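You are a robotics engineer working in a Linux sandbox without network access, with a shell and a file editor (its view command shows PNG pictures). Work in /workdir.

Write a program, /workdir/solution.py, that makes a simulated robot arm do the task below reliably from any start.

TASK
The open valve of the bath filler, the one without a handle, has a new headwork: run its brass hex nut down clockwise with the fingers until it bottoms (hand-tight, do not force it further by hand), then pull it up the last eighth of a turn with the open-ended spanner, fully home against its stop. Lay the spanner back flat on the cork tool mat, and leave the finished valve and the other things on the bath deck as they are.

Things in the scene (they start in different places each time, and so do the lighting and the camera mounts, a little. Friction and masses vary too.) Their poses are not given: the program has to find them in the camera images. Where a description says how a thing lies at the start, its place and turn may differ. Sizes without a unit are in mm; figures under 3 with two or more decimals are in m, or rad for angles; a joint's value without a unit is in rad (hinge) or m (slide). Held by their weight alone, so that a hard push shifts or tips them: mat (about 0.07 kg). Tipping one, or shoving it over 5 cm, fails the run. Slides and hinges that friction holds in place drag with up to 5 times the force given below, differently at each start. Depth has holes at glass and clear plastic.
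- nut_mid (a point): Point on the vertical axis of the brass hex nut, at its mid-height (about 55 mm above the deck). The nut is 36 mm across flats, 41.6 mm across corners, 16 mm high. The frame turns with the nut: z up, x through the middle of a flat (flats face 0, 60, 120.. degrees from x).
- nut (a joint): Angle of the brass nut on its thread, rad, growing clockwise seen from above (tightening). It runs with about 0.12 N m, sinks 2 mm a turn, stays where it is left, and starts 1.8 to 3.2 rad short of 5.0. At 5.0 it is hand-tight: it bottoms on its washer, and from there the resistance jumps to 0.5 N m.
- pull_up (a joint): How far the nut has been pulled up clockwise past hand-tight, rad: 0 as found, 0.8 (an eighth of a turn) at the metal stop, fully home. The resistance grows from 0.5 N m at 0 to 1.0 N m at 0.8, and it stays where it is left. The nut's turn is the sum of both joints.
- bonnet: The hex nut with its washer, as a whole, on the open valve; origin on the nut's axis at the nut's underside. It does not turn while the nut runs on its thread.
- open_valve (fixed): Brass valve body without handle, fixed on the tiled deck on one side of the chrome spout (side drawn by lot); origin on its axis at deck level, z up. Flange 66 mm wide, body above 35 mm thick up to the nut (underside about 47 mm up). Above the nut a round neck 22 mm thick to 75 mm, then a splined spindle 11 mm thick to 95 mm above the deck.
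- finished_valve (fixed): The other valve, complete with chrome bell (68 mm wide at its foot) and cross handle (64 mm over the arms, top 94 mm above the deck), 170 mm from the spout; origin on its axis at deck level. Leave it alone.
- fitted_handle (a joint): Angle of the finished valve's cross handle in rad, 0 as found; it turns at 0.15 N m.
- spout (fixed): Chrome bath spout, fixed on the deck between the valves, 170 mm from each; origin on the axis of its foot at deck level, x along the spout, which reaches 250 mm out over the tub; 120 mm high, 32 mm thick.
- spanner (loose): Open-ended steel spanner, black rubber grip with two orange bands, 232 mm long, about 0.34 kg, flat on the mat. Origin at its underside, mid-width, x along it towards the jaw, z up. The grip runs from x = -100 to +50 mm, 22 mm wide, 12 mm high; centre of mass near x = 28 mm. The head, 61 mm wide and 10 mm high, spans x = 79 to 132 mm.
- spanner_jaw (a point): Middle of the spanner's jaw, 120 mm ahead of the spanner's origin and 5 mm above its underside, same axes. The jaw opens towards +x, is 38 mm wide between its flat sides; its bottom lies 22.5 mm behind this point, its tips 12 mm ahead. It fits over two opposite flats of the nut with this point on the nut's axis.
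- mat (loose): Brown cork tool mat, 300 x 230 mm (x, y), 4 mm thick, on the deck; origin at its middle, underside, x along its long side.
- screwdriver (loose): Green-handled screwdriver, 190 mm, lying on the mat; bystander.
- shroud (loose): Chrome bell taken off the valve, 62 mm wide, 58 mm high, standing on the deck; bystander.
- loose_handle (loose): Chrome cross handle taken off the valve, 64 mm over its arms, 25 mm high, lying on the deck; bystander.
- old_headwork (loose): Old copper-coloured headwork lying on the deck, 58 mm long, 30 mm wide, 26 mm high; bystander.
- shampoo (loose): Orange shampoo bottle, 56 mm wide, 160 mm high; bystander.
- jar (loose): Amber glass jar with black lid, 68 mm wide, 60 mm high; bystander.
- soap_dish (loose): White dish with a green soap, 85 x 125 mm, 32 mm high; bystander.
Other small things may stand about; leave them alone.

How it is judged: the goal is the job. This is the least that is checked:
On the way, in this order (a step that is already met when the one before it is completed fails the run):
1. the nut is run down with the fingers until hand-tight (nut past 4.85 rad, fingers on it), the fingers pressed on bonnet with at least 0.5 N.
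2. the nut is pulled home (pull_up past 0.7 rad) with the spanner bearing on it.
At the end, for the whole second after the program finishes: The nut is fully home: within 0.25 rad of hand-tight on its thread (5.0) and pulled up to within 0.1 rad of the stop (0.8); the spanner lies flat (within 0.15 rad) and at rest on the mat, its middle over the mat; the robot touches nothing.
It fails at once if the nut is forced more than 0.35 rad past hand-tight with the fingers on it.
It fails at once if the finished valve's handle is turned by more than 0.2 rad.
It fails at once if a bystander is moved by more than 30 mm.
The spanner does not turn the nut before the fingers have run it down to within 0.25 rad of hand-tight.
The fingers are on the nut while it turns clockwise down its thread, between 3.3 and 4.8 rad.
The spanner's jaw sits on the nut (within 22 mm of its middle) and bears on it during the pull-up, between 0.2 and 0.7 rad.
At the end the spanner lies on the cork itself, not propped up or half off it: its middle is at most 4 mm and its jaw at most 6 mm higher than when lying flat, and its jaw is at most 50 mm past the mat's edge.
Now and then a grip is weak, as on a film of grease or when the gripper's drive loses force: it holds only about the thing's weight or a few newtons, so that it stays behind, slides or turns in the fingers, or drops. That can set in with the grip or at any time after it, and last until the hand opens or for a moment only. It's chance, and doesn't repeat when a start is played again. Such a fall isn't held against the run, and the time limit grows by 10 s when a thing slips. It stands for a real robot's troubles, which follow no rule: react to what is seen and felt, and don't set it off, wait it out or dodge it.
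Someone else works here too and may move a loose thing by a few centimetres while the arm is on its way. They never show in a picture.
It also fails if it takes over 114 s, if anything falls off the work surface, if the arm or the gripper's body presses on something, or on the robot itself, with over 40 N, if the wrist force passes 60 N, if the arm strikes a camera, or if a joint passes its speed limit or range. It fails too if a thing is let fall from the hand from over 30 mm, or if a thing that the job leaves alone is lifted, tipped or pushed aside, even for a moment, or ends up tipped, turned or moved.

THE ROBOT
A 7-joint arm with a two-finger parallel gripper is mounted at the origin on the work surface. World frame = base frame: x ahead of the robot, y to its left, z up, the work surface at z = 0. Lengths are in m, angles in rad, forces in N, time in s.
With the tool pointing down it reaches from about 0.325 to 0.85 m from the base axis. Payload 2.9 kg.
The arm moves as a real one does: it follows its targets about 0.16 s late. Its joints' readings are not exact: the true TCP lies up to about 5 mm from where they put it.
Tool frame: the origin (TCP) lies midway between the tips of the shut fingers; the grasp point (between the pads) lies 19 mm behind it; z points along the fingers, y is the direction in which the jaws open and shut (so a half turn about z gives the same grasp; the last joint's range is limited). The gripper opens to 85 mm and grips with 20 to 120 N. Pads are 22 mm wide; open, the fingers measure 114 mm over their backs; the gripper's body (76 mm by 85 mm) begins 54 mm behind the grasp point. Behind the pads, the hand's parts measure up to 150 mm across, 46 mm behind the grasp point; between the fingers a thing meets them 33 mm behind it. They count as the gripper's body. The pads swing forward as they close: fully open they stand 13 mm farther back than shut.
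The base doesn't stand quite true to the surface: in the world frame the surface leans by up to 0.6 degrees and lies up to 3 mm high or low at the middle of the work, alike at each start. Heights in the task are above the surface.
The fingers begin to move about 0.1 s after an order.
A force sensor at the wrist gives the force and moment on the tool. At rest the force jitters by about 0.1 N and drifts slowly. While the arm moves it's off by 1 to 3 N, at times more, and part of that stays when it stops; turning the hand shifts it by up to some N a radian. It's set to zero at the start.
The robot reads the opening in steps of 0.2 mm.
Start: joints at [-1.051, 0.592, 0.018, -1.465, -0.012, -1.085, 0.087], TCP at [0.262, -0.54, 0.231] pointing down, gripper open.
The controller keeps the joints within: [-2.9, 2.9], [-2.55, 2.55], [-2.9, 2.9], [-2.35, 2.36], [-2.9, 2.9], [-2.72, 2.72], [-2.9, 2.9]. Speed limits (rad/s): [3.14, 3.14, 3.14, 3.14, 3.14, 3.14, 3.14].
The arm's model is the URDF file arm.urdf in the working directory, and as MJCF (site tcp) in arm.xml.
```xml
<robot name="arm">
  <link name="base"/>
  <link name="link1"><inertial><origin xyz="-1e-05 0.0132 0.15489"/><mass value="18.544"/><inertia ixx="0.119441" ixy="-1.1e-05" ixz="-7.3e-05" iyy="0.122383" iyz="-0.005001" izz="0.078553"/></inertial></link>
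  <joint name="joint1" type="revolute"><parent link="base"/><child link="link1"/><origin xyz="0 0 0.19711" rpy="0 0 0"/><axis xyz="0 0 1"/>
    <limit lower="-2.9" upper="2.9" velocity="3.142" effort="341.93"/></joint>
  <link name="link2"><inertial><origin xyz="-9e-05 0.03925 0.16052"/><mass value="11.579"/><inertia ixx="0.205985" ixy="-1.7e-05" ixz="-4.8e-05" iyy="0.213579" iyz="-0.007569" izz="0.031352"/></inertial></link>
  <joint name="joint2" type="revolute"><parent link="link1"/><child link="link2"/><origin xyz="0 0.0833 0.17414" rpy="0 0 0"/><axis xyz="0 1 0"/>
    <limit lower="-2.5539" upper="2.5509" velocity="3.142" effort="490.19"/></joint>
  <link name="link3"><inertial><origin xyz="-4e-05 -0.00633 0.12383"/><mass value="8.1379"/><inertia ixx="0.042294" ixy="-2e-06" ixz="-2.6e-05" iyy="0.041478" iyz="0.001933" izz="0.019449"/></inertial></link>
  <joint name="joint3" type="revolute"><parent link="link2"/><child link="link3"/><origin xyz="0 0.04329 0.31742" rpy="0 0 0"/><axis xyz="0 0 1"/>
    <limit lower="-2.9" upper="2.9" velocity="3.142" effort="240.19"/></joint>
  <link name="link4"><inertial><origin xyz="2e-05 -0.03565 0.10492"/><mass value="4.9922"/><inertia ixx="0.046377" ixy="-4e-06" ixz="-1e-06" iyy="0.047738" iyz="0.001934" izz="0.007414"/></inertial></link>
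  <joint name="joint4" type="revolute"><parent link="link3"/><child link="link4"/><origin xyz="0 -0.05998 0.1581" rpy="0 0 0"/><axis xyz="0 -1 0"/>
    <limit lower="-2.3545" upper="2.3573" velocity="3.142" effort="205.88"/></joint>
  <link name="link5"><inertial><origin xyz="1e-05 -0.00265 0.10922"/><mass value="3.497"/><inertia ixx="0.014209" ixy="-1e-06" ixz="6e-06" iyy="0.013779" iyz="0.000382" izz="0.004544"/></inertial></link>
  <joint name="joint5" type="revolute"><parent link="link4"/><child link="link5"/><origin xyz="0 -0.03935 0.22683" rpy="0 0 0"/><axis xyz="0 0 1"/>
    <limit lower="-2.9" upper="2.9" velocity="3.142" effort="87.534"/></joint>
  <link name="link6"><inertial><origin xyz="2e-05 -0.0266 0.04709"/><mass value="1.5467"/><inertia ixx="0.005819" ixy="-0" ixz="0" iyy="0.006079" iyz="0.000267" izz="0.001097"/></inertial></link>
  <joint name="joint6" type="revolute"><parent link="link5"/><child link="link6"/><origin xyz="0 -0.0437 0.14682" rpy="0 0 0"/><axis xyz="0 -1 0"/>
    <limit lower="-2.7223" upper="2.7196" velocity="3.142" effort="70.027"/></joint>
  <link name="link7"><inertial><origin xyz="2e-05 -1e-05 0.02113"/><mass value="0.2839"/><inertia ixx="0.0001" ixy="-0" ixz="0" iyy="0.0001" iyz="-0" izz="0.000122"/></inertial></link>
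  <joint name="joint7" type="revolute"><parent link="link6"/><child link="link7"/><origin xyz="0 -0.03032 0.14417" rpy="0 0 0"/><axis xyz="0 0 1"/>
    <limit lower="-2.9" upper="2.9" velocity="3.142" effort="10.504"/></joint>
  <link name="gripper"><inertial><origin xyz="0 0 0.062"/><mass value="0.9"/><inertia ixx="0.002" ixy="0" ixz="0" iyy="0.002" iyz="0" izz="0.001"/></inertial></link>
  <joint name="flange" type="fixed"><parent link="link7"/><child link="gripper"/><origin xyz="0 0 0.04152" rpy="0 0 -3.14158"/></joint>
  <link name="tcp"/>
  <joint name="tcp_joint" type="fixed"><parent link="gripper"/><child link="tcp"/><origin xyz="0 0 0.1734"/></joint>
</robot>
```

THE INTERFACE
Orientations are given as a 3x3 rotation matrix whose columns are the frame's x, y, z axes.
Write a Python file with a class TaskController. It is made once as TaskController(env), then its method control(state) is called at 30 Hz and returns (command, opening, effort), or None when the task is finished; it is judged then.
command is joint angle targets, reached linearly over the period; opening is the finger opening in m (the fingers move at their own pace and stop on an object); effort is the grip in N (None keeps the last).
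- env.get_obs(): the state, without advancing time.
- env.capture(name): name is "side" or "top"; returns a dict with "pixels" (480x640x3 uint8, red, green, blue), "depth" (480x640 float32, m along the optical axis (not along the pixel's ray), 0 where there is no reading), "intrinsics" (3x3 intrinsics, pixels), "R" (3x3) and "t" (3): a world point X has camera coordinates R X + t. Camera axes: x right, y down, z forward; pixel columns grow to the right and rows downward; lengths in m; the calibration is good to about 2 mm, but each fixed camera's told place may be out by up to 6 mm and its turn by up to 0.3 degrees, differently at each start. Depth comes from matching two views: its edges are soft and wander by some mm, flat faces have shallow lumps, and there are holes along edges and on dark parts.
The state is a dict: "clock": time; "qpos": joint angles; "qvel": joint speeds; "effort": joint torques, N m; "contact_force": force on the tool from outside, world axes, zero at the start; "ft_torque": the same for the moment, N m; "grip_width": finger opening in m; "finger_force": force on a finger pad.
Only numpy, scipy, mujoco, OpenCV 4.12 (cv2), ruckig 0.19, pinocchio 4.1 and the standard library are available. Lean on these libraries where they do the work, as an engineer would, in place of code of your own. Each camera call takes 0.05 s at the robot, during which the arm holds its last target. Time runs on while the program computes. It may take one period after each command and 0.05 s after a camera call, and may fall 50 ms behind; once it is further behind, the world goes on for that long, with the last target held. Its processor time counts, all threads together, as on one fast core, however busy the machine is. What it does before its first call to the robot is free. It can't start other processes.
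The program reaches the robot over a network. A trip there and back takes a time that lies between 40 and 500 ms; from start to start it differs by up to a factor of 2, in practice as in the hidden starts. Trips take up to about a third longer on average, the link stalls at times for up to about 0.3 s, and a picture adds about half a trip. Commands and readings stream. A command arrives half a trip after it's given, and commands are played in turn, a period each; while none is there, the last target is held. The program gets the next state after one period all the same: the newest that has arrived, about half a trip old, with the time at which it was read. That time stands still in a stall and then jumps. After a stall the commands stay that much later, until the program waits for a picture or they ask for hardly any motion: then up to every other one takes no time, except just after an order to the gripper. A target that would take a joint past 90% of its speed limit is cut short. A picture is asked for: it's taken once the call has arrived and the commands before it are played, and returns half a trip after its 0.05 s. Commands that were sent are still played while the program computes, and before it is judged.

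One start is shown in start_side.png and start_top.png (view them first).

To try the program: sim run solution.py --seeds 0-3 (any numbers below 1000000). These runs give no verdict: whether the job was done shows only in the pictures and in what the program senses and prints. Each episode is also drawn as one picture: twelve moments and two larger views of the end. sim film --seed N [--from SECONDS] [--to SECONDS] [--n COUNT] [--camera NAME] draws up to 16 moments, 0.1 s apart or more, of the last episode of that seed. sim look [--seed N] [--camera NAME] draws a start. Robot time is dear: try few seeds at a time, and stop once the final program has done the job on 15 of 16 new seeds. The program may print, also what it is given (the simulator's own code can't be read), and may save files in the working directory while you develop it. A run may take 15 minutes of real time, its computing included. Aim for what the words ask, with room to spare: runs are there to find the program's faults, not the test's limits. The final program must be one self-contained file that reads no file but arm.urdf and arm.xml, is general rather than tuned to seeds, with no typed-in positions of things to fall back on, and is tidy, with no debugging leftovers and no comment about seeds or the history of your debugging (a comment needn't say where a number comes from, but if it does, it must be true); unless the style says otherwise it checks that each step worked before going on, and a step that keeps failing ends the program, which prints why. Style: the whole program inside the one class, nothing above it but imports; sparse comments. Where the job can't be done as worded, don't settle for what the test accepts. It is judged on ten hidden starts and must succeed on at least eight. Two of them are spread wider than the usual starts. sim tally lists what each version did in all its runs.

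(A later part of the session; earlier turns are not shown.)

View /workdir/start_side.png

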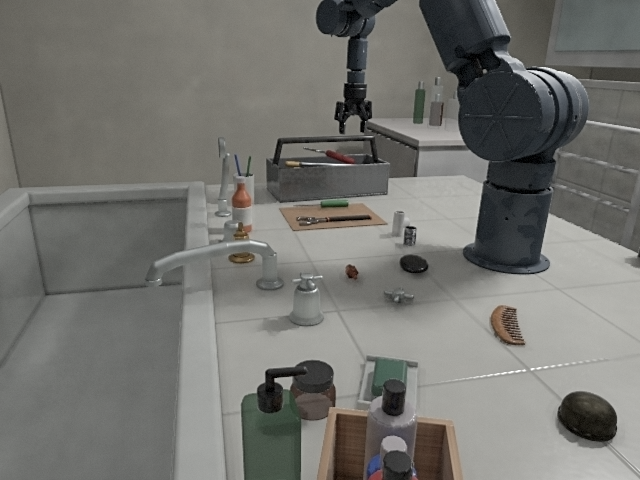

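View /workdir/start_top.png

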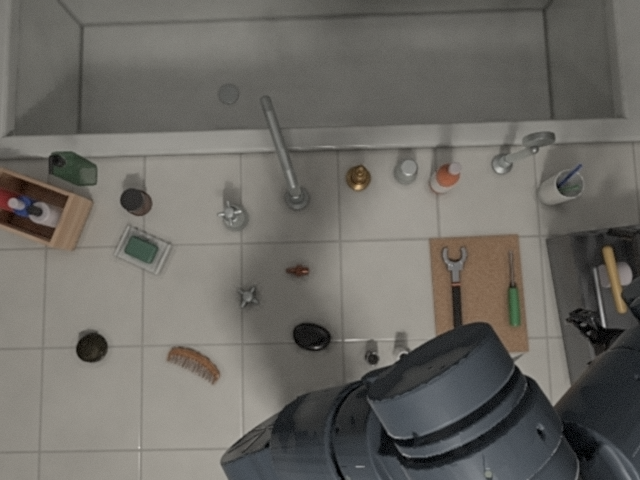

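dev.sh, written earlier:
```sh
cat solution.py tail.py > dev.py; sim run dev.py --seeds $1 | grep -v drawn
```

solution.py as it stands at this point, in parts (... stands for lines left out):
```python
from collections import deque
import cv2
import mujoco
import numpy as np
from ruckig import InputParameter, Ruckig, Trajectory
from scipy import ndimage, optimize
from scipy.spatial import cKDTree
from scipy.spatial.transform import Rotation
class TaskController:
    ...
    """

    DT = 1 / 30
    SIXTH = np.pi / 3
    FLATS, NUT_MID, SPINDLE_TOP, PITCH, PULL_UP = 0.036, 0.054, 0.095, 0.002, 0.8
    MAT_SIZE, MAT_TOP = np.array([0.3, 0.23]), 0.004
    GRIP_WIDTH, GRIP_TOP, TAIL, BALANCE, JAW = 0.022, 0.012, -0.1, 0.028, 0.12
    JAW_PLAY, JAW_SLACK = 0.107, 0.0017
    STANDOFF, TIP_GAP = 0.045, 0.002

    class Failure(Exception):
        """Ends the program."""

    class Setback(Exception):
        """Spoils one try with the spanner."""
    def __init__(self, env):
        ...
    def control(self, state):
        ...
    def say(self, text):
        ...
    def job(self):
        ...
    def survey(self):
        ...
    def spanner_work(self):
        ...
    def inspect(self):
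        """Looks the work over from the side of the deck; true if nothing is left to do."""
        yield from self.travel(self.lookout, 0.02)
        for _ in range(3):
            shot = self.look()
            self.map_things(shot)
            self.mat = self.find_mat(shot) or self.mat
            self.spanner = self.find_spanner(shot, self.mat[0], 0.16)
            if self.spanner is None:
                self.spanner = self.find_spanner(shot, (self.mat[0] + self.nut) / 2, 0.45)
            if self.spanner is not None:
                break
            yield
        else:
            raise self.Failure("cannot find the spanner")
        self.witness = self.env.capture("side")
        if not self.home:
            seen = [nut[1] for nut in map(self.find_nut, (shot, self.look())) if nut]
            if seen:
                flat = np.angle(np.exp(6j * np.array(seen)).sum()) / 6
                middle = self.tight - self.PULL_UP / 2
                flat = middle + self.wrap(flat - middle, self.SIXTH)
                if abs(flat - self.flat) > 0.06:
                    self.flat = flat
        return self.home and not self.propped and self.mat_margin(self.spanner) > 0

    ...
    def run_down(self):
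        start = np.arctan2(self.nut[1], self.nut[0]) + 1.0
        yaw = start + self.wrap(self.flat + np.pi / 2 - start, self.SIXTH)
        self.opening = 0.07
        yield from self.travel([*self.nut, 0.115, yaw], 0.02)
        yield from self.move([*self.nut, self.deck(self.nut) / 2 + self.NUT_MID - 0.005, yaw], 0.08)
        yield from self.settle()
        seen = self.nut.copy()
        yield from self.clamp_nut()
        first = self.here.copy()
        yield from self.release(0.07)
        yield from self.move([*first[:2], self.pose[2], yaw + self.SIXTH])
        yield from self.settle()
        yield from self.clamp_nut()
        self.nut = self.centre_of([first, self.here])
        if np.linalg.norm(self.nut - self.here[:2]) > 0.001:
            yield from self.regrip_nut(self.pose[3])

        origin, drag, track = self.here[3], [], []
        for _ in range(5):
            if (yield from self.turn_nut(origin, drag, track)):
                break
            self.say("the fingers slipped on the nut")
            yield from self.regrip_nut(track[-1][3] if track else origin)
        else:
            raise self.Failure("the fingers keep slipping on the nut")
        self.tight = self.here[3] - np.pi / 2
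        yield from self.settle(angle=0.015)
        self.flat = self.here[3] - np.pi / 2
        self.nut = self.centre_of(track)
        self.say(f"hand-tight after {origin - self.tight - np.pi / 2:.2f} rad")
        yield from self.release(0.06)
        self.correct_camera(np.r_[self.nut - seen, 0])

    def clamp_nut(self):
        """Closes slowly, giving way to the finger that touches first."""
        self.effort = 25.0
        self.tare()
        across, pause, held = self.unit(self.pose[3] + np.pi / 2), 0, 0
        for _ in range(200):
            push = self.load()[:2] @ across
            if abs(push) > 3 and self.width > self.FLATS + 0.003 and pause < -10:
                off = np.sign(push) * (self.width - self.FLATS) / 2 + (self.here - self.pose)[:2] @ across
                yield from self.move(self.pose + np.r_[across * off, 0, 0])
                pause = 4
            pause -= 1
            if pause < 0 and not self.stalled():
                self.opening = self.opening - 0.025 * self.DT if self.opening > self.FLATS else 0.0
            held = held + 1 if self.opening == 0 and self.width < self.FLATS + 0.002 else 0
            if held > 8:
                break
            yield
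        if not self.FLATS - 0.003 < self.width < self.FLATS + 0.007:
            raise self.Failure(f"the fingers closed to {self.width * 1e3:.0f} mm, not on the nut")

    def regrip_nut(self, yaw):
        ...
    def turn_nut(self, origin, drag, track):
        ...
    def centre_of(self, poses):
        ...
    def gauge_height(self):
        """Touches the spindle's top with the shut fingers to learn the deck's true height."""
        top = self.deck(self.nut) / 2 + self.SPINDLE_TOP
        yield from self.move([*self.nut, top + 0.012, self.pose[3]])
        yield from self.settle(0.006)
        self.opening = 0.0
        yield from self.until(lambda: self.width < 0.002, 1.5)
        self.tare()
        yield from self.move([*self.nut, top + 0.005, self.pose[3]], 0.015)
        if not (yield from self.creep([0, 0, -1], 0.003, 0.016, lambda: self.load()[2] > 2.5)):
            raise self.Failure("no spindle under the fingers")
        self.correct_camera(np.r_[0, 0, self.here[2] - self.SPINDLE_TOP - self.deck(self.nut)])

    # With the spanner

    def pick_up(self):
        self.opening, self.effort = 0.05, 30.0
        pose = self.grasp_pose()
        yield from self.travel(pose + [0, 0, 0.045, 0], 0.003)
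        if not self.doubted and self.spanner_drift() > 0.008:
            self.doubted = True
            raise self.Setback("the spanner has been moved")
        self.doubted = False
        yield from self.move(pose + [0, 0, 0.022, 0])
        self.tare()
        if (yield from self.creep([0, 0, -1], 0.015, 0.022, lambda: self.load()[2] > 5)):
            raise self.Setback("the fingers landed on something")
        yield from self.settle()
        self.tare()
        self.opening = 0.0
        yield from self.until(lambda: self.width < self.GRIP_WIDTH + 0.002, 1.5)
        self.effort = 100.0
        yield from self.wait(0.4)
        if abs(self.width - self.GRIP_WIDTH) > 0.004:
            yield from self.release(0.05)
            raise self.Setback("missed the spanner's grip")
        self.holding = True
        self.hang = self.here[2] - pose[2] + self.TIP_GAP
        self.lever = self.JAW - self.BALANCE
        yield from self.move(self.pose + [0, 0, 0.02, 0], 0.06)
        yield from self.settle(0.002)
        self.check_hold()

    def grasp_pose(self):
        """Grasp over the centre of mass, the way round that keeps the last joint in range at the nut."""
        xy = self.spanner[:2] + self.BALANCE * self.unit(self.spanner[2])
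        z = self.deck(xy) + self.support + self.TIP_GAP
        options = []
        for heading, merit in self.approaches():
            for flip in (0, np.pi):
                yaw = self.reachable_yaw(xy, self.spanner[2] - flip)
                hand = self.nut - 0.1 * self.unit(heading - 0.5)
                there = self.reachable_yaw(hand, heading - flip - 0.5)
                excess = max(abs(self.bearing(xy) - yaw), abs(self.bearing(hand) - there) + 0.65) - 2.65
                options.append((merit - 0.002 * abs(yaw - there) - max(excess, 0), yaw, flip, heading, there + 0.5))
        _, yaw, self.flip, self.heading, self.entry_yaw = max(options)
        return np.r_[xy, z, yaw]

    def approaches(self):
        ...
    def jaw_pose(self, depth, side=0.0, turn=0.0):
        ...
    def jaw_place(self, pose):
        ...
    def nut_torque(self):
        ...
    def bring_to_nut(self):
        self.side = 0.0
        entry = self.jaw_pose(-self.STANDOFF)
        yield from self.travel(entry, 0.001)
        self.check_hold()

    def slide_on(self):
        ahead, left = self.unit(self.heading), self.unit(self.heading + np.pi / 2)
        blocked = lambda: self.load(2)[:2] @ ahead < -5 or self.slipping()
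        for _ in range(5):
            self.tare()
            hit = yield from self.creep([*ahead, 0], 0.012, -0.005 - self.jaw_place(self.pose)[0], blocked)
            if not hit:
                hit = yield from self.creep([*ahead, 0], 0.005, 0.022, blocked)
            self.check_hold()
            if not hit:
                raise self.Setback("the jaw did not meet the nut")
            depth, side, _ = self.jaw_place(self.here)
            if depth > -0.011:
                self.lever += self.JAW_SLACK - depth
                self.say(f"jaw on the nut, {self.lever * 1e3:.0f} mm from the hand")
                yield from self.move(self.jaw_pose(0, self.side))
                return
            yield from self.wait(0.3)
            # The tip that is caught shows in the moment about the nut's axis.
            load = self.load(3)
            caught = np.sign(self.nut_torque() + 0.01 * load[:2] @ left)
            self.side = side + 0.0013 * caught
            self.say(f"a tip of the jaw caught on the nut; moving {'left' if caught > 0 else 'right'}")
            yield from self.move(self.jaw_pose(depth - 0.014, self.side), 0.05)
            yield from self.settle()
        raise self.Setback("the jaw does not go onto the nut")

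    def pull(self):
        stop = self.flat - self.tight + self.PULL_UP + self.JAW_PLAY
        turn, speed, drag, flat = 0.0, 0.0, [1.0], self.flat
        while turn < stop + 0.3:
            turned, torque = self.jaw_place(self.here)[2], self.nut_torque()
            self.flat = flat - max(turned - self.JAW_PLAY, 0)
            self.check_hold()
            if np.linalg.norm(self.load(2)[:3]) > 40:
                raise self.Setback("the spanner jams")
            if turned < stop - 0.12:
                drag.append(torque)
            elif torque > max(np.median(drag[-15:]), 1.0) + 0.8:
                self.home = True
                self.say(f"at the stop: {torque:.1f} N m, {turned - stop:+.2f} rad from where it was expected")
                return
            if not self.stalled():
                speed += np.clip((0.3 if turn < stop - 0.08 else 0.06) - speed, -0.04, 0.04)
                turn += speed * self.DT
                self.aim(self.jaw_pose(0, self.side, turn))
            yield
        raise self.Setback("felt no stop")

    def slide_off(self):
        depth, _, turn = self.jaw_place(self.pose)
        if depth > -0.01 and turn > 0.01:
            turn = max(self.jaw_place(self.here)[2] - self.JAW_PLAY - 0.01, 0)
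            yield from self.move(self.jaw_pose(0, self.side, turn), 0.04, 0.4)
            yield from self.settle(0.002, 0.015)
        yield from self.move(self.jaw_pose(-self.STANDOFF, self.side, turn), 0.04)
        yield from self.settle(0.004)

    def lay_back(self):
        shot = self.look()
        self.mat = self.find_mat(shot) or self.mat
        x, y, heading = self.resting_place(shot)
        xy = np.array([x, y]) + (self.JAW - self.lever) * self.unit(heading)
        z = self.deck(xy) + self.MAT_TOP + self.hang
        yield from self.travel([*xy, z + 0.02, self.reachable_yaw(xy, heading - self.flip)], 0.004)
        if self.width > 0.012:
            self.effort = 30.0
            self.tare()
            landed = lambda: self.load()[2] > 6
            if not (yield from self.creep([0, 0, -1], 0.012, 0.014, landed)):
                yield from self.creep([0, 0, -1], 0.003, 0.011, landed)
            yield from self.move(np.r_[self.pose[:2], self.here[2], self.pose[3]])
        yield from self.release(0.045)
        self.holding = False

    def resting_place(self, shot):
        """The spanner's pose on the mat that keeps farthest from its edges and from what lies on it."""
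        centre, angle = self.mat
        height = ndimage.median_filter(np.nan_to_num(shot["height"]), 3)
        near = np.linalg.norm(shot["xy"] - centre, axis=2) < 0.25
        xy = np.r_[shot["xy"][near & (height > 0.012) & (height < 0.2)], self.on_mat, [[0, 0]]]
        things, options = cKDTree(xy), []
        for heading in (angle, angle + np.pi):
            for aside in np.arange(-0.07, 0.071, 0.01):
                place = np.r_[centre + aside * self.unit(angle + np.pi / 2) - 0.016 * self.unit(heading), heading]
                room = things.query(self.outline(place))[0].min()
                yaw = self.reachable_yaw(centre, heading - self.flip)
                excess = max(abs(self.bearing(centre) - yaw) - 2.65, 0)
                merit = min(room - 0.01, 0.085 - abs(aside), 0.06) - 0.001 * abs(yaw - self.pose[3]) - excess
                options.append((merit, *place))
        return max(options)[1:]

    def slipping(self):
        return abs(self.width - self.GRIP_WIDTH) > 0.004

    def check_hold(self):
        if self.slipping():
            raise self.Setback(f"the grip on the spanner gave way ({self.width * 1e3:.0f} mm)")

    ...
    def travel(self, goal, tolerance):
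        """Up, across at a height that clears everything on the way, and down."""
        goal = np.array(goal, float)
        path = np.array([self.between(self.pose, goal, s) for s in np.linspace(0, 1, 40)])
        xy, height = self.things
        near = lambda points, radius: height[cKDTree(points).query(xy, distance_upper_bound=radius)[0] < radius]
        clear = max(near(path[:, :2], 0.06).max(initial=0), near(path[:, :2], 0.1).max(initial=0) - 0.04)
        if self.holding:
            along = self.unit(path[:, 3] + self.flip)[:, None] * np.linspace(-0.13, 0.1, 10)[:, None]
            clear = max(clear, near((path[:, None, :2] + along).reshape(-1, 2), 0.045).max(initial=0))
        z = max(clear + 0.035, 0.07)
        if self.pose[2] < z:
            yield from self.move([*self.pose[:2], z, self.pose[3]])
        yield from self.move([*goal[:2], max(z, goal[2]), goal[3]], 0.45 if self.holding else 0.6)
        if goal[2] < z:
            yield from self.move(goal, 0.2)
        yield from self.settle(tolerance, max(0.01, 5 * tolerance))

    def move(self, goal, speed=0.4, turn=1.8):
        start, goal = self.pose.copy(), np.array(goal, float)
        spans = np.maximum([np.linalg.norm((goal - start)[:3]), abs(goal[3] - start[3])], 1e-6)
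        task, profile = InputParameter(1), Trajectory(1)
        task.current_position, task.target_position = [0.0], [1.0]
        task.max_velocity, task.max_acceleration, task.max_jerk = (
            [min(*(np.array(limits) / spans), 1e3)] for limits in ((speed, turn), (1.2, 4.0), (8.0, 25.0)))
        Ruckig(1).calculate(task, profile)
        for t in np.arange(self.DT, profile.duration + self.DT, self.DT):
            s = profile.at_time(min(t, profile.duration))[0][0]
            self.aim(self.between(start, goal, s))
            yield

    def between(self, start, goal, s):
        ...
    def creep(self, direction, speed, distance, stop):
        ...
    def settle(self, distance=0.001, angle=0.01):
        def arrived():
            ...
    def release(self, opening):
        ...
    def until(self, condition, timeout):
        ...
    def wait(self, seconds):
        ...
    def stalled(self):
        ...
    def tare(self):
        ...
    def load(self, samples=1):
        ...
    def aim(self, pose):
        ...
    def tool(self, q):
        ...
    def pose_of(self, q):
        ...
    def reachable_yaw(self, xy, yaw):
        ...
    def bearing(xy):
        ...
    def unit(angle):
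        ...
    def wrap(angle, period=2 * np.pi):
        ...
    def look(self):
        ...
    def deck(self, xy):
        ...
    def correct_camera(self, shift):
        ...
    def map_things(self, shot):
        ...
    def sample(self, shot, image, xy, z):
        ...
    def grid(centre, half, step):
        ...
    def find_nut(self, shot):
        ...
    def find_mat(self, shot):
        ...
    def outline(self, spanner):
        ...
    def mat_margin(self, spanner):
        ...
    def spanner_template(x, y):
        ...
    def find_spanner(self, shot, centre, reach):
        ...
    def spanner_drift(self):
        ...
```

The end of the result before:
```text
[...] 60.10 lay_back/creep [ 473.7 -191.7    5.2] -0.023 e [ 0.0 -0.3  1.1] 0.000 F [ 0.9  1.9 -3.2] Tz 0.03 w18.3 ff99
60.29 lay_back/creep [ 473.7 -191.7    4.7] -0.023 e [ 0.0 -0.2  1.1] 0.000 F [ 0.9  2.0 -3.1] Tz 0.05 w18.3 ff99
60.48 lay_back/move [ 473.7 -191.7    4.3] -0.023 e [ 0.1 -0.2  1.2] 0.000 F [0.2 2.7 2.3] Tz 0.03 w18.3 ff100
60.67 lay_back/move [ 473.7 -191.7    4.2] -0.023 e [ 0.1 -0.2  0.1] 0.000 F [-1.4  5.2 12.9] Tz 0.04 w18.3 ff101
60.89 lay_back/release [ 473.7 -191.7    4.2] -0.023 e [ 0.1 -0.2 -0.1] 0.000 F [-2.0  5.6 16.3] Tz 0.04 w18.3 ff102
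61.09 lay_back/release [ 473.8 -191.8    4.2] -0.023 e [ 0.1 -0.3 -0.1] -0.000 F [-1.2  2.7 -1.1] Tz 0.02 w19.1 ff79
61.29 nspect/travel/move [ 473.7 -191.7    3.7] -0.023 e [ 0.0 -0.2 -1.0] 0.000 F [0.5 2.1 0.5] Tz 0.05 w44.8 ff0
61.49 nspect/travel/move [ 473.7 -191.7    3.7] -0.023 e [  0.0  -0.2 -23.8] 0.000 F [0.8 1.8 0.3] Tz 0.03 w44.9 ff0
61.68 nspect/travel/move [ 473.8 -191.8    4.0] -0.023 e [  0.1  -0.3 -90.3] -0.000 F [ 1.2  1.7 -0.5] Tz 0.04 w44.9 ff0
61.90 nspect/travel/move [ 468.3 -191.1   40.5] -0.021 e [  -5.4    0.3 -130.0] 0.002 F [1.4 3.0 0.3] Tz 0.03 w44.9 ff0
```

```bash
cd /workdir; python - <<'E'
s=open('solution.py').read()
def rep(a,b):
    global s
    assert s.count(a)==1,(s.count(a),a); s=s.replace(a,b)
def span(a,b,new):
    global s
    i=s.index(a); j=s.index(b,i); s=s[:i]+new+s[j:]
rep("JAW_PLAY, JAW_SLACK = 0.107, 0.0017","JAW_PLAY, JAW_SLACK = 0.24, 0.0017  # the play in rad includes the give under load")
rep("STANDOFF, TIP_GAP = 0.045, 0.002","STANDOFF, TIP_GAP = 0.045, 0.0025")
span("        self.tare()\n        self.opening = 0.0\n        yield from self.until(lambda: self.width < self.GRIP_WIDTH","    def grasp_pose",'''        self.opening = 0.0
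        yield from self.until(lambda: self.width < self.GRIP_WIDTH + 0.001, 1.2)
        yield from self.wait(0.15)
        if abs(self.width - self.GRIP_WIDTH) > 0.005:
            yield from self.release(0.05)
            raise self.Setback("missed the spanner's grip")
        self.holding = True
        self.hang = self.here[2] - pose[2] + self.TIP_GAP
        self.lever = self.JAW - self.BALANCE
        yield from self.move(self.pose + [0, 0, 0.015, 0], 0.06)
        self.effort = 100.0  # only now: a hard squeeze pushes the pads down a little
        yield from self.settle(0.002)
        yield from self.until(lambda: not self.slipping(), 0.7)
        if self.slipping():
            yield from self.set_down(0.015)
            raise self.Setback("the spanner did not come up in a firm grip")

''')
rep("self.opening, self.effort = 0.05, 30.0","self.opening, self.effort = 0.05, 40.0")
rep("0.012, -0.005 - self.jaw_place","0.013, -0.003 - self.jaw_place")
rep("self.creep([*ahead, 0], 0.005, 0.022, blocked)","self.creep([*ahead, 0], 0.007, 0.02, blocked)")
span("    def pull(self):","    def lay_back",'''    def pull(self):
        """Swings the spanner about the nut's axis until the torque climbs steeply at the stop."""
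        flat, to_go = self.flat, self.flat - self.tight + self.PULL_UP
        stop = to_go + self.JAW_PLAY
        turn, speed, drag = 0.0, 0.0, [0.0]
        while turn < stop + 0.25:
            turned, torque = self.jaw_place(self.here)[2], self.nut_torque()
            self.check_hold()
            if np.linalg.norm(self.load(2)[:3]) > 35:
                raise self.Setback("the spanner jams")
            if torque > 0.3:
                self.flat = flat - np.clip(turned - self.JAW_PLAY + 0.04, 0, max(to_go, 0))
            if turned < stop - 0.12:
                drag.append(torque)
                if turned > max(flat - self.tight, 0) + 0.45 and max(drag[-10:]) < 0.25:
                    raise self.Setback("the jaw does not bear on the nut")
            elif torque > max(np.median(drag[-15:]), 1.0) + 0.6:
                self.home, self.flat = True, flat - to_go
                self.say(f"at the stop with {torque:.1f} N m, {turned - stop:+.2f} rad from where it was expected")
                return
            if not self.stalled():
                speed += np.clip((0.35 if turn < stop else 0.1) - speed, -0.04, 0.04)
                turn += speed * self.DT
                self.aim(self.jaw_pose(0, self.side, turn))
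            yield
        raise self.Setback("felt no stop")

    def slide_off(self):
        """Eases the jaw back until it is square with the nut, then draws it off."""
        depth, _, turn = self.jaw_place(self.pose)
        square = self.entry_flat - self.flat + 0.04
        if depth > -0.01 and turn > square:
            turn = max(square, turn - 0.4)
            yield from self.move(self.jaw_pose(0, self.side, turn), 0.04, 0.4)
            yield from self.settle(0.004, 0.02)
        yield from self.move(self.jaw_pose(-self.STANDOFF, self.side, turn), 0.04)
        yield from self.settle(0.008)

''')
span("        if self.width > 0.012:\n            self.effort = 30.0","    def resting_place",'''        yield from self.set_down(0.02)

    def set_down(self, height):
        if self.width > 0.012:
            self.tare()
            landed = lambda: self.load()[2] > 6
            if not (yield from self.creep([0, 0, -1], 0.012, height - 0.004, landed)):
                yield from self.creep([0, 0, -1], 0.003, 0.01, landed)
            yield from self.move(np.r_[self.pose[:2], self.here[2], self.pose[3]])
        yield from self.release(0.045)
        self.holding = False

''')
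rep("return abs(self.width - self.GRIP_WIDTH) > 0.004","return not 0.012 < self.width < self.GRIP_WIDTH + 0.002 or self.pinch < 50")
rep('''gave way ({self.width * 1e3:.0f} mm)")''','''gave way ({self.width * 1e3:.0f} mm, {self.pinch:.0f} N)")''')
rep('''        self.side = 0.0
        entry = self.jaw_pose(-self.STANDOFF)
        yield from self.travel(entry, 0.001)
''','''        self.side, self.entry_flat = 0.0, self.flat
        yield from self.travel(self.jaw_pose(-self.STANDOFF), 0.002)
''')
span("                flat = np.angle(np.exp(6j","        return self.home and",'''                error = np.angle(np.exp(6j * (np.array(seen) - self.flat)).sum()) / 6
                self.flat += error if abs(error) > 0.06 else 0.0
''')
rep("def move(self, goal, speed=0.4, turn=1.8)","def move(self, goal, speed=0.4, turn=1.6)")
rep("0.45 if self.holding else 0.6","0.4 if self.holding else 0.55")
open('solution.py','w').write(s)
E
sed -i 's/^STOP=.*/STOP=112/' tail.py; sh dev.sh 2-5
```

```text
seed 2: ran (62.88 s, 0.23 s of it while the program computed)
  peaks (forces smoothed over 0.04 s; joint_speed as a share of its limit): {'wrist_N': 28.55, 'joint_speed': 0.5}
  printed:
    [  1.3 s] spanner [ 0.4807 -0.192   0.0847] fit [0.998 0.016]
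    [ 20.7 s] hand-tight after 2.29 rad
    [ 21.1 s] shift [-7.1  0.2  0. ] deck 6.5
    [ 26.6 s] shift [ 0.  0. -7.] deck -0.5
    [ 29.1 s] drift (np.float32(0.9884524), np.float32(0.9884524), array([0, 0]))
    [ 42.6 s] jaw on the nut, 87 mm from the hand
    [ 47.1 s] at the stop with 1.6 N m, +0.10 rad from where it was expected
    [ 60.5 s] spanner [ 0.4752 -0.264   0.0443] fit [0.97  0.015]
    [ 60.5 s] seen turn past tight 0.81 believed 0.80 margin 0.029
    [ 60.5 s] done: the nut is home and the spanner lies on the mat
    data/r_2156683.pkl
seed 3: ran (104.22 s, 0.39 s of it while the program computed)
  peaks (forces smoothed over 0.04 s; joint_speed as a share of its limit): {'wrist_N': 36.86, 'joint_speed': 0.82}
  printed:
    [  1.3 s] spanner [ 0.39   -0.2546  0.2742] fit [0.969 0.014]
    [ 23.4 s] hand-tight after 2.43 rad
    [ 23.9 s] shift [-2.2  4.9  0. ] deck 5.5
    [ 29.4 s] shift [ 0.   0.  -6.2] deck -0.7
    [ 32.1 s] drift (np.float32(0.98947453), np.float32(0.98947453), array([0, 0]))
    [ 44.4 s] jaw on the nut, 88 mm from the hand
    [ 52.9 s] setback: felt no stop
    [ 64.3 s] spanner [ 0.4064 -0.2784  3.1674] fit [0.95  0.015]
    [ 64.3 s] seen turn past tight 0.77 believed 0.80 margin 0.030
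    [ 69.2 s] drift (np.float32(0.9870109), np.float32(0.9870109), array([0, 0]))
    [ 83.3 s] jaw on the nut, 88 mm from the hand
    [ 86.3 s] at the stop with 1.6 N m, +0.14 rad from where it was expected
    [101.3 s] spanner [ 0.4066 -0.2799  3.1648] fit [0.963 0.016]
    [101.3 s] seen turn past tight 0.83 believed 0.80 margin 0.030
    [101.3 s] done: the nut is home and the spanner lies on the mat
    data/r_2166803.pkl
seed 4: ran (50.3 s, 0.11 s of it while the program computed)
  peaks (forces smoothed over 0.04 s; joint_speed as a share of its limit): {'wrist_N': 20.51, 'joint_speed': 0.64}
  printed:
    [  1.3 s] spanner [ 0.4688 -0.3356  2.9665] fit [0.971 0.015]
    [ 22.5 s] hand-tight after 2.12 rad
    [ 22.9 s] shift [2.8 1.9 0. ] deck 0.5
    [ 27.6 s] shift [ 0.   0.  -0.9] deck -0.4
    [ 30.4 s] drift (np.float32(0.9900463), np.float32(0.9900463), array([0, 0]))
    [ 43.7 s] jaw on the nut, 87 mm from the hand
    [ 48.7 s] giving up: the pose [ 0.445 -0.021  0.051 -2.807] is out of reach
    data/r_2157074.pkl
seed 5: ran (61.85 s, 0.23 s of it while the program computed)
  peaks (forces smoothed over 0.04 s; joint_speed as a share of its limit): {'wrist_N': 31.74, 'joint_speed': 0.93}
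  printed:
    [  1.4 s] spanner [ 0.4245 -0.2329  6.1213] fit [1.    0.015]
    [ 18.2 s] hand-tight after 1.85 rad
    [ 18.6 s] shift [0.  1.7 0. ] deck 3.1
    [ 23.4 s] shift [ 0.   0.  -3.1] deck -0.1
    [ 26.6 s] drift (np.float32(0.9911166), np.float32(0.9911166), array([0, 0]))
    [ 39.6 s] jaw on the nut, 89 mm from the hand
    [ 44.4 s] at the stop with 1.6 N m, +0.14 rad from where it was expected
    [ 59.2 s] spanner [ 0.4412 -0.1901  3.1251] fit [0.992 0.015]
    [ 59.2 s] seen turn past tight 0.77 believed 0.80 margin 0.029
    [ 59.2 s] done: the nut is home and the spanner lies on the mat
    data/r_2159227.pkl
4 run
```

```bash
cd /workdir; cat > pl.py <<'E'
import pickle,sys,numpy as np
np.set_printoptions(precision=1,suppress=True,linewidth=200,floatmode='fixed')
for f in sys.argv[1:]:
    log,_=pickle.load(open(f,'rb')); print(f); y0=None; k=0
    F=np.array([r[1]['contact_force'] for r in log]); i=np.linalg.norm(F,axis=1).argmax(); print('maxF',F[i],log[i][0],log[i][1]['clock'])
    V=np.array([r[1]['qvel'] for r in log]); i=abs(V).max(1).argmax(); print('maxV',V[i],log[i][0],log[i][1]['clock'])
    for tag,s,p,h,o,e in log:
        if tag=='bring_to_nut/travel/settle' or tag.startswith('bring'): z=np.r_[s['contact_force'],s['ft_torque']]; y0=p[3]
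        if tag.startswith('pull') or tag.startswith('slide_off'):
            k+=1
            if k%7: continue
            y=h[3];R=np.array([[np.cos(y),np.sin(y),0],[-np.sin(y),np.cos(y),0],[0,0,1]])
            Fl=R@(s['contact_force']-z[:3]); Tz=s['ft_torque'][2]-z[5]
            print(f"{s['clock']:.1f} {tag[:9]} turn {y0-y:.2f} e",R@(h-p)[:3]*1e3,'F',Fl,f"Tz {Tz:.2f} |M| {Tz+.088*abs(Fl[1]):.2f} w {s['grip_width']*1e3:.1f}")
E
python pl.py data/r_2166803.pkl data/r_2159227.pkl data/r_2157074.pkl
```

```bash
cd /workdir; sim film --seed 3 --from 41 --to 55 --n 6 --camera side
```

```text
data/r_2166803.pkl
maxF [-5.6  8.0 36.4] run_down/release 8.9333
maxV [-1.0  0.0 -0.0  0.5  0.0 -0.5 -2.6] inspect/inspect/travel/move 63.875
45.0 pull turn 0.00 e [ 2.0 -2.7 -0.4] F [-13.4  -0.7   2.1] Tz 0.03 |M| 0.09 w 18.1
45.2 pull turn 0.00 e [ 1.4 -9.8 -0.4] F [-13.1  -0.9   2.3] Tz -0.14 |M| -0.06 w 18.1
45.4 pull turn 0.04 e [  0.2 -12.5  -2.5] F [-0.4 -1.2  2.1] Tz -0.19 |M| -0.08 w 18.1
45.7 pull turn 0.12 e [ -2.3 -13.6  -5.0] F [-0.6 -1.2  2.1] Tz -0.13 |M| -0.02 w 18.1
45.9 pull turn 0.20 e [ -1.8 -14.5  -4.4] F [ 0.0 -3.3  0.6] Tz 0.24 |M| 0.53 w 18.1
46.1 pull turn 0.28 e [ -1.8 -14.6  -4.2] F [-0.4 -3.5  0.4] Tz 0.29 |M| 0.60 w 18.1
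46.4 pull turn 0.36 e [ -1.8 -14.7  -4.2] F [ 0.5 -3.8  0.6] Tz 0.34 |M| 0.67 w 18.1
46.6 pull turn 0.44 e [ -2.0 -15.0  -4.1] F [-0.0 -4.3 -0.1] Tz 0.34 |M| 0.72 w 18.1
46.8 pull turn 0.51 e [ -2.2 -16.1  -4.1] F [-0.2 -4.0  0.6] Tz 0.41 |M| 0.76 w 18.1
47.1 pull turn 0.61 e [ -1.9 -15.0  -4.0] F [ 0.4 -5.1  0.4] Tz 0.35 |M| 0.79 w 18.1
47.3 pull turn 0.69 e [ -2.1 -15.3  -4.0] F [ 0.1 -4.7  0.7] Tz 0.39 |M| 0.81 w 18.1
47.5 pull turn 0.77 e [ -2.0 -15.2  -4.0] F [ 0.6 -5.0  0.1] Tz 0.41 |M| 0.85 w 18.1
47.8 pull turn 0.85 e [ -1.6 -12.9  -4.0] F [ 1.1 -4.8  0.2] Tz 0.50 |M| 0.92 w 18.1
48.0 pull turn 0.93 e [-1.2 -8.5 -4.1] F [ 0.9 -5.3  0.1] Tz 0.47 |M| 0.93 w 18.1
48.2 pull turn 0.98 e [-1.1 -5.8 -4.0] F [ 0.8 -5.2  0.9] Tz 0.48 |M| 0.93 w 18.1
48.4 pull turn 1.00 e [-1.2 -6.1 -4.0] F [ 0.4 -4.8  0.8] Tz 0.63 |M| 1.05 w 18.1
48.7 pull turn 1.03 e [-1.2 -6.1 -4.0] F [ 1.5 -5.6  0.3] Tz 0.62 |M| 1.12 w 18.1
48.9 pull turn 1.05 e [-1.5 -6.3 -4.0] F [ 1.1 -5.9  0.9] Tz 0.64 |M| 1.16 w 18.1
49.2 pull turn 1.08 e [-1.8 -6.4 -4.0] F [ 1.6 -6.4  0.7] Tz 0.73 |M| 1.29 w 18.1
49.4 pull turn 1.10 e [-2.1 -6.6 -4.0] F [ 1.3 -6.6  1.3] Tz 0.74 |M| 1.32 w 18.1
49.6 pull turn 1.12 e [-2.6 -6.6 -4.0] F [ 0.8 -5.6  1.0] Tz 0.72 |M| 1.21 w 18.1
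49.9 slide_off turn 1.14 e [-3.1 -5.6 -4.1] F [ 0.2 -4.7  0.8] Tz 0.77 |M| 1.18 w 18.1
50.1 slide_off turn 1.16 e [-4.7  3.0 -4.1] F [ 1.0 -5.1  0.8] Tz 0.83 |M| 1.27 w 18.1
50.3 slide_off turn 1.18 e [-6.9 12.3 -4.1] F [-0.3 -3.6  1.4] Tz 0.67 |M| 0.99 w 18.1
50.5 slide_off turn 1.12 e [-7.2 19.0 -2.2] F [-4.8 -9.0 -0.9] Tz -0.35 |M| 0.44 w 18.1
50.8 slide_off turn 1.02 e [-4.4 19.0 -2.0] F [-5.5 -8.1 -1.5] Tz -0.50 |M| 0.21 w 18.1
51.0 slide_off turn 0.93 e [-1.3 14.6 -1.8] F [-4.1 -8.2 -1.4] Tz -0.56 |M| 0.17 w 18.1
51.2 slide_off turn 0.85 e [ 0.7  7.4 -1.3] F [-3.0 -7.6 -1.9] Tz -0.60 |M| 0.07 w 18.1
51.5 slide_off turn 0.80 e [ 2.8  3.2 -0.3] F [-2.5 -6.1  0.7] Tz -0.48 |M| 0.05 w 18.1
51.7 slide_off turn 0.79 e [12.0  3.0 -0.3] F [-2.7 -6.5  0.4] Tz -0.59 |M| -0.02 w 18.1
52.0 slide_off turn 0.79 e [21.2  3.0 -0.1] F [-0.0 -6.4  0.3] Tz -0.53 |M| 0.03 w 18.1
52.2 slide_off turn 0.79 e [23.6  3.0  0.6] F [ 0.5 -5.7  1.9] Tz -0.51 |M| -0.00 w 18.1
52.4 slide_off turn 0.79 e [24.4  3.0  0.8] F [-0.1 -4.6  1.6] Tz -0.48 |M| -0.07 w 18.1
52.6 slide_off turn 0.79 e [21.7  3.4  0.6] F [0.3 0.6 1.3] Tz -0.04 |M| 0.01 w 18.1
52.9 slide_off turn 0.79 e [8.9 1.2 0.3] F [0.4 0.4 1.4] Tz -0.00 |M| 0.03 w 18.1
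83.9 pull turn -0.00 e [ 1.8 -3.6 -1.0] F [-11.4   0.4   2.6] Tz 0.06 |M| 0.10 w 18.1
83.9 pull turn 0.00 e [ 1.7 -6.6 -1.0] F [-11.2  -0.2   3.0] Tz -0.09 |M| -0.07 w 18.1
84.3 pull turn 0.01 e [ -2.1 -12.1  -2.6] F [ 0.5 -0.4  1.4] Tz -0.01 |M| 0.03 w 18.1
84.6 pull turn 0.06 e [ -1.4 -15.5  -0.0] F [0.4 0.4 1.0] Tz 0.06 |M| 0.10 w 18.1
84.8 pull turn 0.11 e [ -1.4 -15.4  -0.0] F [0.4 0.1 1.5] Tz -0.02 |M| -0.01 w 18.1
85.0 pull turn 0.20 e [ -0.6 -10.7   0.1] F [ 0.9 -2.6  1.0] Tz 0.25 |M| 0.48 w 18.1
85.3 pull turn 0.27 e [ 0.2 -7.0  0.3] F [ 3.0 -6.1  1.0] Tz 0.44 |M| 0.98 w 18.1
85.5 pull turn 0.30 e [ 0.1 -6.6  0.3] F [ 2.8 -7.1  1.2] Tz 0.52 |M| 1.14 w 18.1
85.7 pull turn 0.32 e [-0.0 -6.8  0.3] F [ 3.2 -7.5  0.5] Tz 0.58 |M| 1.24 w 18.1
86.0 pull turn 0.34 e [-0.3 -7.0  0.3] F [ 3.1 -8.0  1.3] Tz 0.61 |M| 1.32 w 18.1
86.2 pull turn 0.37 e [-0.6 -7.3  0.2] F [ 2.8 -8.0  1.3] Tz 0.63 |M| 1.34 w 18.1
86.4 slide_off turn 0.39 e [-1.0 -5.5  0.2] F [ 3.0 -8.3  1.4] Tz 0.64 |M| 1.37 w 18.1
86.6 slide_off turn 0.41 e [-2.8  3.8  0.2] F [ 2.3 -7.4  1.0] Tz 0.73 |M| 1.38 w 18.1
86.9 slide_off turn 0.43 e [-4.7 13.1  0.2] F [ 2.8 -8.5  1.2] Tz 0.80 |M| 1.55 w 18.1
87.1 slide_off turn 0.37 e [-5.1 19.8  0.3] F [  2.4 -14.4   1.1] Tz -0.27 |M| 0.99 w 18.1
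87.4 slide_off turn 0.28 e [-2.9 20.8  0.3] F [  0.8 -11.6   1.0] Tz -0.55 |M| 0.47 w 18.1
87.6 slide_off turn 0.19 e [-1.4 15.7  0.1] F [-1.6 -9.6  1.6] Tz -0.66 |M| 0.18 w 18.1
87.8 slide_off turn 0.09 e [-0.8  7.5  0.2] F [-0.7 -8.2  1.2] Tz -0.77 |M| -0.05 w 18.1
88.0 slide_off turn 0.05 e [-1.2  3.9  0.2] F [-0.7 -7.3  1.3] Tz -0.66 |M| -0.02 w 18.1
88.3 slide_off turn 0.05 e [5.3 3.7 0.2] F [-0.6 -7.9  1.4] Tz -0.75 |M| -0.05 w 18.1
88.5 slide_off turn 0.04 e [14.6  3.8  0.2] F [-0.8 -7.9  1.5] Tz -0.73 |M| -0.03 w 18.1
88.8 slide_off turn 0.04 e [22.5  3.7  0.3] F [ 2.2 -7.9  1.5] Tz -0.61 |M| 0.08 w 18.1
89.0 slide_off turn 0.04 e [23.1  3.6  0.4] F [ 1.3 -6.2  1.6] Tz -0.58 |M| -0.04 w 18.1
89.2 slide_off turn 0.04 e [23.8  3.6  0.6] F [ 0.8 -5.7  1.8] Tz -0.59 |M| -0.08 w 18.1
89.5 slide_off turn 0.04 e [14.5  3.3  0.3] F [0.5 0.0 1.6] Tz -0.00 |M| -0.00 w 18.1
data/r_2159227.pkl
maxF [-1.9  5.0 31.4] lay_back/set_down/release 55.4333
maxV [ 0.1 -0.0  0.0 -0.0  0.0  0.0  2.9] slide_off/move 46.7833
40.1 pull turn -0.00 e [ 1.9 -4.5 -1.3] F [-13.0   1.4   2.4] Tz 0.09 |M| 0.22 w 18.3
40.4 pull turn -0.00 e [  1.0 -12.5  -1.7] F [-3.6  3.2  1.3] Tz 0.31 |M| 0.59 w 18.3
40.6 pull turn 0.03 e [  0.4 -17.8  -2.0] F [-3.4  6.9  1.4] Tz 0.72 |M| 1.32 w 18.3
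40.8 pull turn 0.11 e [ -0.5 -18.2  -1.0] F [-2.2  7.9 -0.2] Tz 0.80 |M| 1.49 w 18.3
41.0 pull turn 0.19 e [  0.7 -18.1   0.3] F [-5.2  3.4 -0.8] Tz 0.88 |M| 1.18 w 18.3
41.3 pull turn 0.27 e [  0.8 -18.2   0.0] F [-6.2  3.1 -0.7] Tz 0.87 |M| 1.14 w 18.3
41.5 pull turn 0.36 e [  0.9 -17.6  -0.1] F [-7.1  2.3 -0.1] Tz 0.83 |M| 1.04 w 18.3
41.8 pull turn 0.44 e [  1.0 -17.6  -0.2] F [-8.2  2.0  0.3] Tz 0.81 |M| 0.99 w 18.3
42.0 pull turn 0.52 e [  1.0 -17.5  -0.4] F [-9.2  1.2  0.5] Tz 0.81 |M| 0.91 w 18.3
42.2 pull turn 0.60 e [  1.1 -17.4  -0.5] F [-9.9  0.2  0.9] Tz 0.74 |M| 0.76 w 18.3
42.5 pull turn 0.68 e [  1.1 -17.3  -0.6] F [-10.9  -0.4   0.4] Tz 0.74 |M| 0.78 w 18.3
42.7 pull turn 0.77 e [  1.2 -17.2  -0.7] F [-11.8  -0.9   0.7] Tz 0.73 |M| 0.81 w 18.3
42.9 pull turn 0.85 e [  1.4 -15.3  -0.8] F [-12.2  -2.0   1.4] Tz 0.69 |M| 0.87 w 18.3
43.1 pull turn 0.93 e [  2.1 -10.0  -1.0] F [-11.7  -3.0   1.5] Tz 0.60 |M| 0.86 w 18.3
43.4 pull turn 0.99 e [ 2.4 -7.3 -1.3] F [-11.7  -4.3   1.9] Tz 0.73 |M| 1.10 w 18.3
43.6 pull turn 1.02 e [ 2.5 -6.9 -1.3] F [-11.2  -5.2   1.7] Tz 0.79 |M| 1.25 w 18.3
43.8 pull turn 1.04 e [ 2.5 -7.2 -1.4] F [-10.5  -5.7   1.7] Tz 0.82 |M| 1.32 w 18.3
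44.1 pull turn 1.06 e [ 2.7 -7.3 -1.5] F [-9.7 -6.1  2.0] Tz 0.84 |M| 1.37 w 18.3
44.3 pull turn 1.08 e [ 2.5 -7.5 -1.6] F [-9.4 -7.2  2.1] Tz 0.90 |M| 1.54 w 18.3
44.5 slide_off turn 1.10 e [ 2.5 -4.9 -1.6] F [-8.6 -7.9  1.9] Tz 0.98 |M| 1.68 w 18.3
44.8 slide_off turn 1.13 e [ 1.1  5.4 -1.6] F [-7.1 -7.7  1.8] Tz 0.96 |M| 1.64 w 18.3
45.0 slide_off turn 1.11 e [-0.2 13.2 -1.9] F [-7.4 -9.9  2.4] Tz 0.49 |M| 1.36 w 18.3
45.2 slide_off turn 1.03 e [ 0.2 14.5 -5.4] F [-11.5   2.2   6.8] Tz 0.28 |M| 0.47 w 18.3
45.5 slide_off turn 0.94 e [ 0.9 14.1 -5.2] F [-12.8   2.8   4.4] Tz 0.40 |M| 0.65 w 18.3
45.7 slide_off turn 0.84 e [ 1.7  6.6 -4.9] F [-8.5  4.0  2.7] Tz 0.28 |M| 0.63 w 18.3
45.9 slide_off turn 0.77 e [ 1.7 -0.5 -4.8] F [-3.1  4.6 -0.1] Tz 0.27 |M| 0.67 w 18.3
46.2 slide_off turn 0.76 e [ 2.9 -1.2 -1.9] F [-2.7  3.7  0.1] Tz 0.10 |M| 0.42 w 18.3
46.4 slide_off turn 0.76 e [12.2 -1.1 -0.3] F [-2.8  2.4  0.6] Tz 0.00 |M| 0.21 w 18.3
46.6 slide_off turn 0.76 e [16.8 -0.9 -0.3] F [-0.1  0.7  0.1] Tz -0.16 |M| -0.10 w 18.3
46.9 slide_off turn 0.76 e [16.8 -0.2  0.1] F [0.2 1.3 0.3] Tz -0.18 |M| -0.06 w 18.3
47.1 slide_off turn 0.76 e [17.1  0.0  0.1] F [-0.3  0.7  0.6] Tz -0.01 |M| 0.06 w 18.3
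47.4 slide_off turn 0.76 e [14.0  0.4  0.1] F [-0.3  1.4 -0.2] Tz -0.03 |M| 0.10 w 18.3
data/r_2157074.pkl
maxF [ 0.7  2.0 21.3] pick_up/wait 33.7583
maxV [ 0.4 -0.0 -0.0 -0.1  0.0  0.0  2.0] bring_to_nut/travel/move 36.925
44.3 pull turn 0.00 e [-2.0  2.8  0.4] F [14.4  0.9  0.8] Tz -0.09 |M| -0.01 w 18.0
44.5 pull turn 0.00 e [-1.5  9.9  0.5] F [14.5  1.5  0.8] Tz -0.12 |M| 0.02 w 18.0
44.7 pull turn 0.03 e [-0.9 13.8  0.3] F [13.6  2.3  0.9] Tz -0.15 |M| 0.05 w 18.0
45.0 pull turn 0.11 e [-0.8 13.7  0.4] F [9.1 1.5 0.2] Tz -0.13 |M| -0.00 w 18.0
45.2 pull turn 0.18 e [-0.5 15.2  0.5] F [3.4 3.5 0.1] Tz 0.20 |M| 0.51 w 18.0
45.4 pull turn 0.27 e [-0.2 15.4  0.6] F [-5.4  2.2 -0.4] Tz 0.42 |M| 0.61 w 18.0
45.6 pull turn 0.35 e [ 0.1 16.0  0.6] F [-5.5  1.9 -0.2] Tz 0.47 |M| 0.64 w 18.0
45.9 pull turn 0.43 e [ 0.0 15.9  0.7] F [-4.8  2.0 -0.3] Tz 0.51 |M| 0.68 w 18.0
46.1 pull turn 0.51 e [ 0.1 16.1  0.8] F [-4.3  2.5 -0.4] Tz 0.55 |M| 0.77 w 18.0
46.4 pull turn 0.60 e [-0.0 15.4  0.9] F [-3.3  2.5 -0.2] Tz 0.55 |M| 0.77 w 18.0
46.6 pull turn 0.68 e [ 0.1 15.6  0.9] F [-3.1  2.8 -0.4] Tz 0.56 |M| 0.81 w 18.0
46.8 pull turn 0.77 e [ 0.0 15.3  1.0] F [-3.0  3.4 -0.6] Tz 0.56 |M| 0.86 w 18.0
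47.0 pull turn 0.84 e [-0.0 14.3  1.0] F [-2.1  4.0 -0.8] Tz 0.57 |M| 0.92 w 18.0
47.3 pull turn 0.92 e [-0.6  9.5  1.0] F [-2.0  4.3 -0.7] Tz 0.56 |M| 0.94 w 18.0
47.5 pull turn 0.99 e [-1.0  4.9  1.1] F [-2.1  5.1 -0.5] Tz 0.48 |M| 0.94 w 18.0
47.8 pull turn 1.01 e [-1.2  5.3  1.1] F [-2.9  6.0 -0.7] Tz 0.62 |M| 1.14 w 18.0
48.0 pull turn 1.03 e [-1.4  5.9  1.1] F [-3.0  6.4 -0.9] Tz 0.65 |M| 1.21 w 18.0
48.2 pull turn 1.05 e [-1.6  6.1  1.2] F [-3.2  7.1 -0.7] Tz 0.69 |M| 1.32 w 18.0
48.4 pull turn 1.07 e [-1.7  6.2  1.2] F [-3.5  7.0 -0.7] Tz 0.66 |M| 1.28 w 18.0
```

```text
picture: /workdir/pics/part_1_3.png
```

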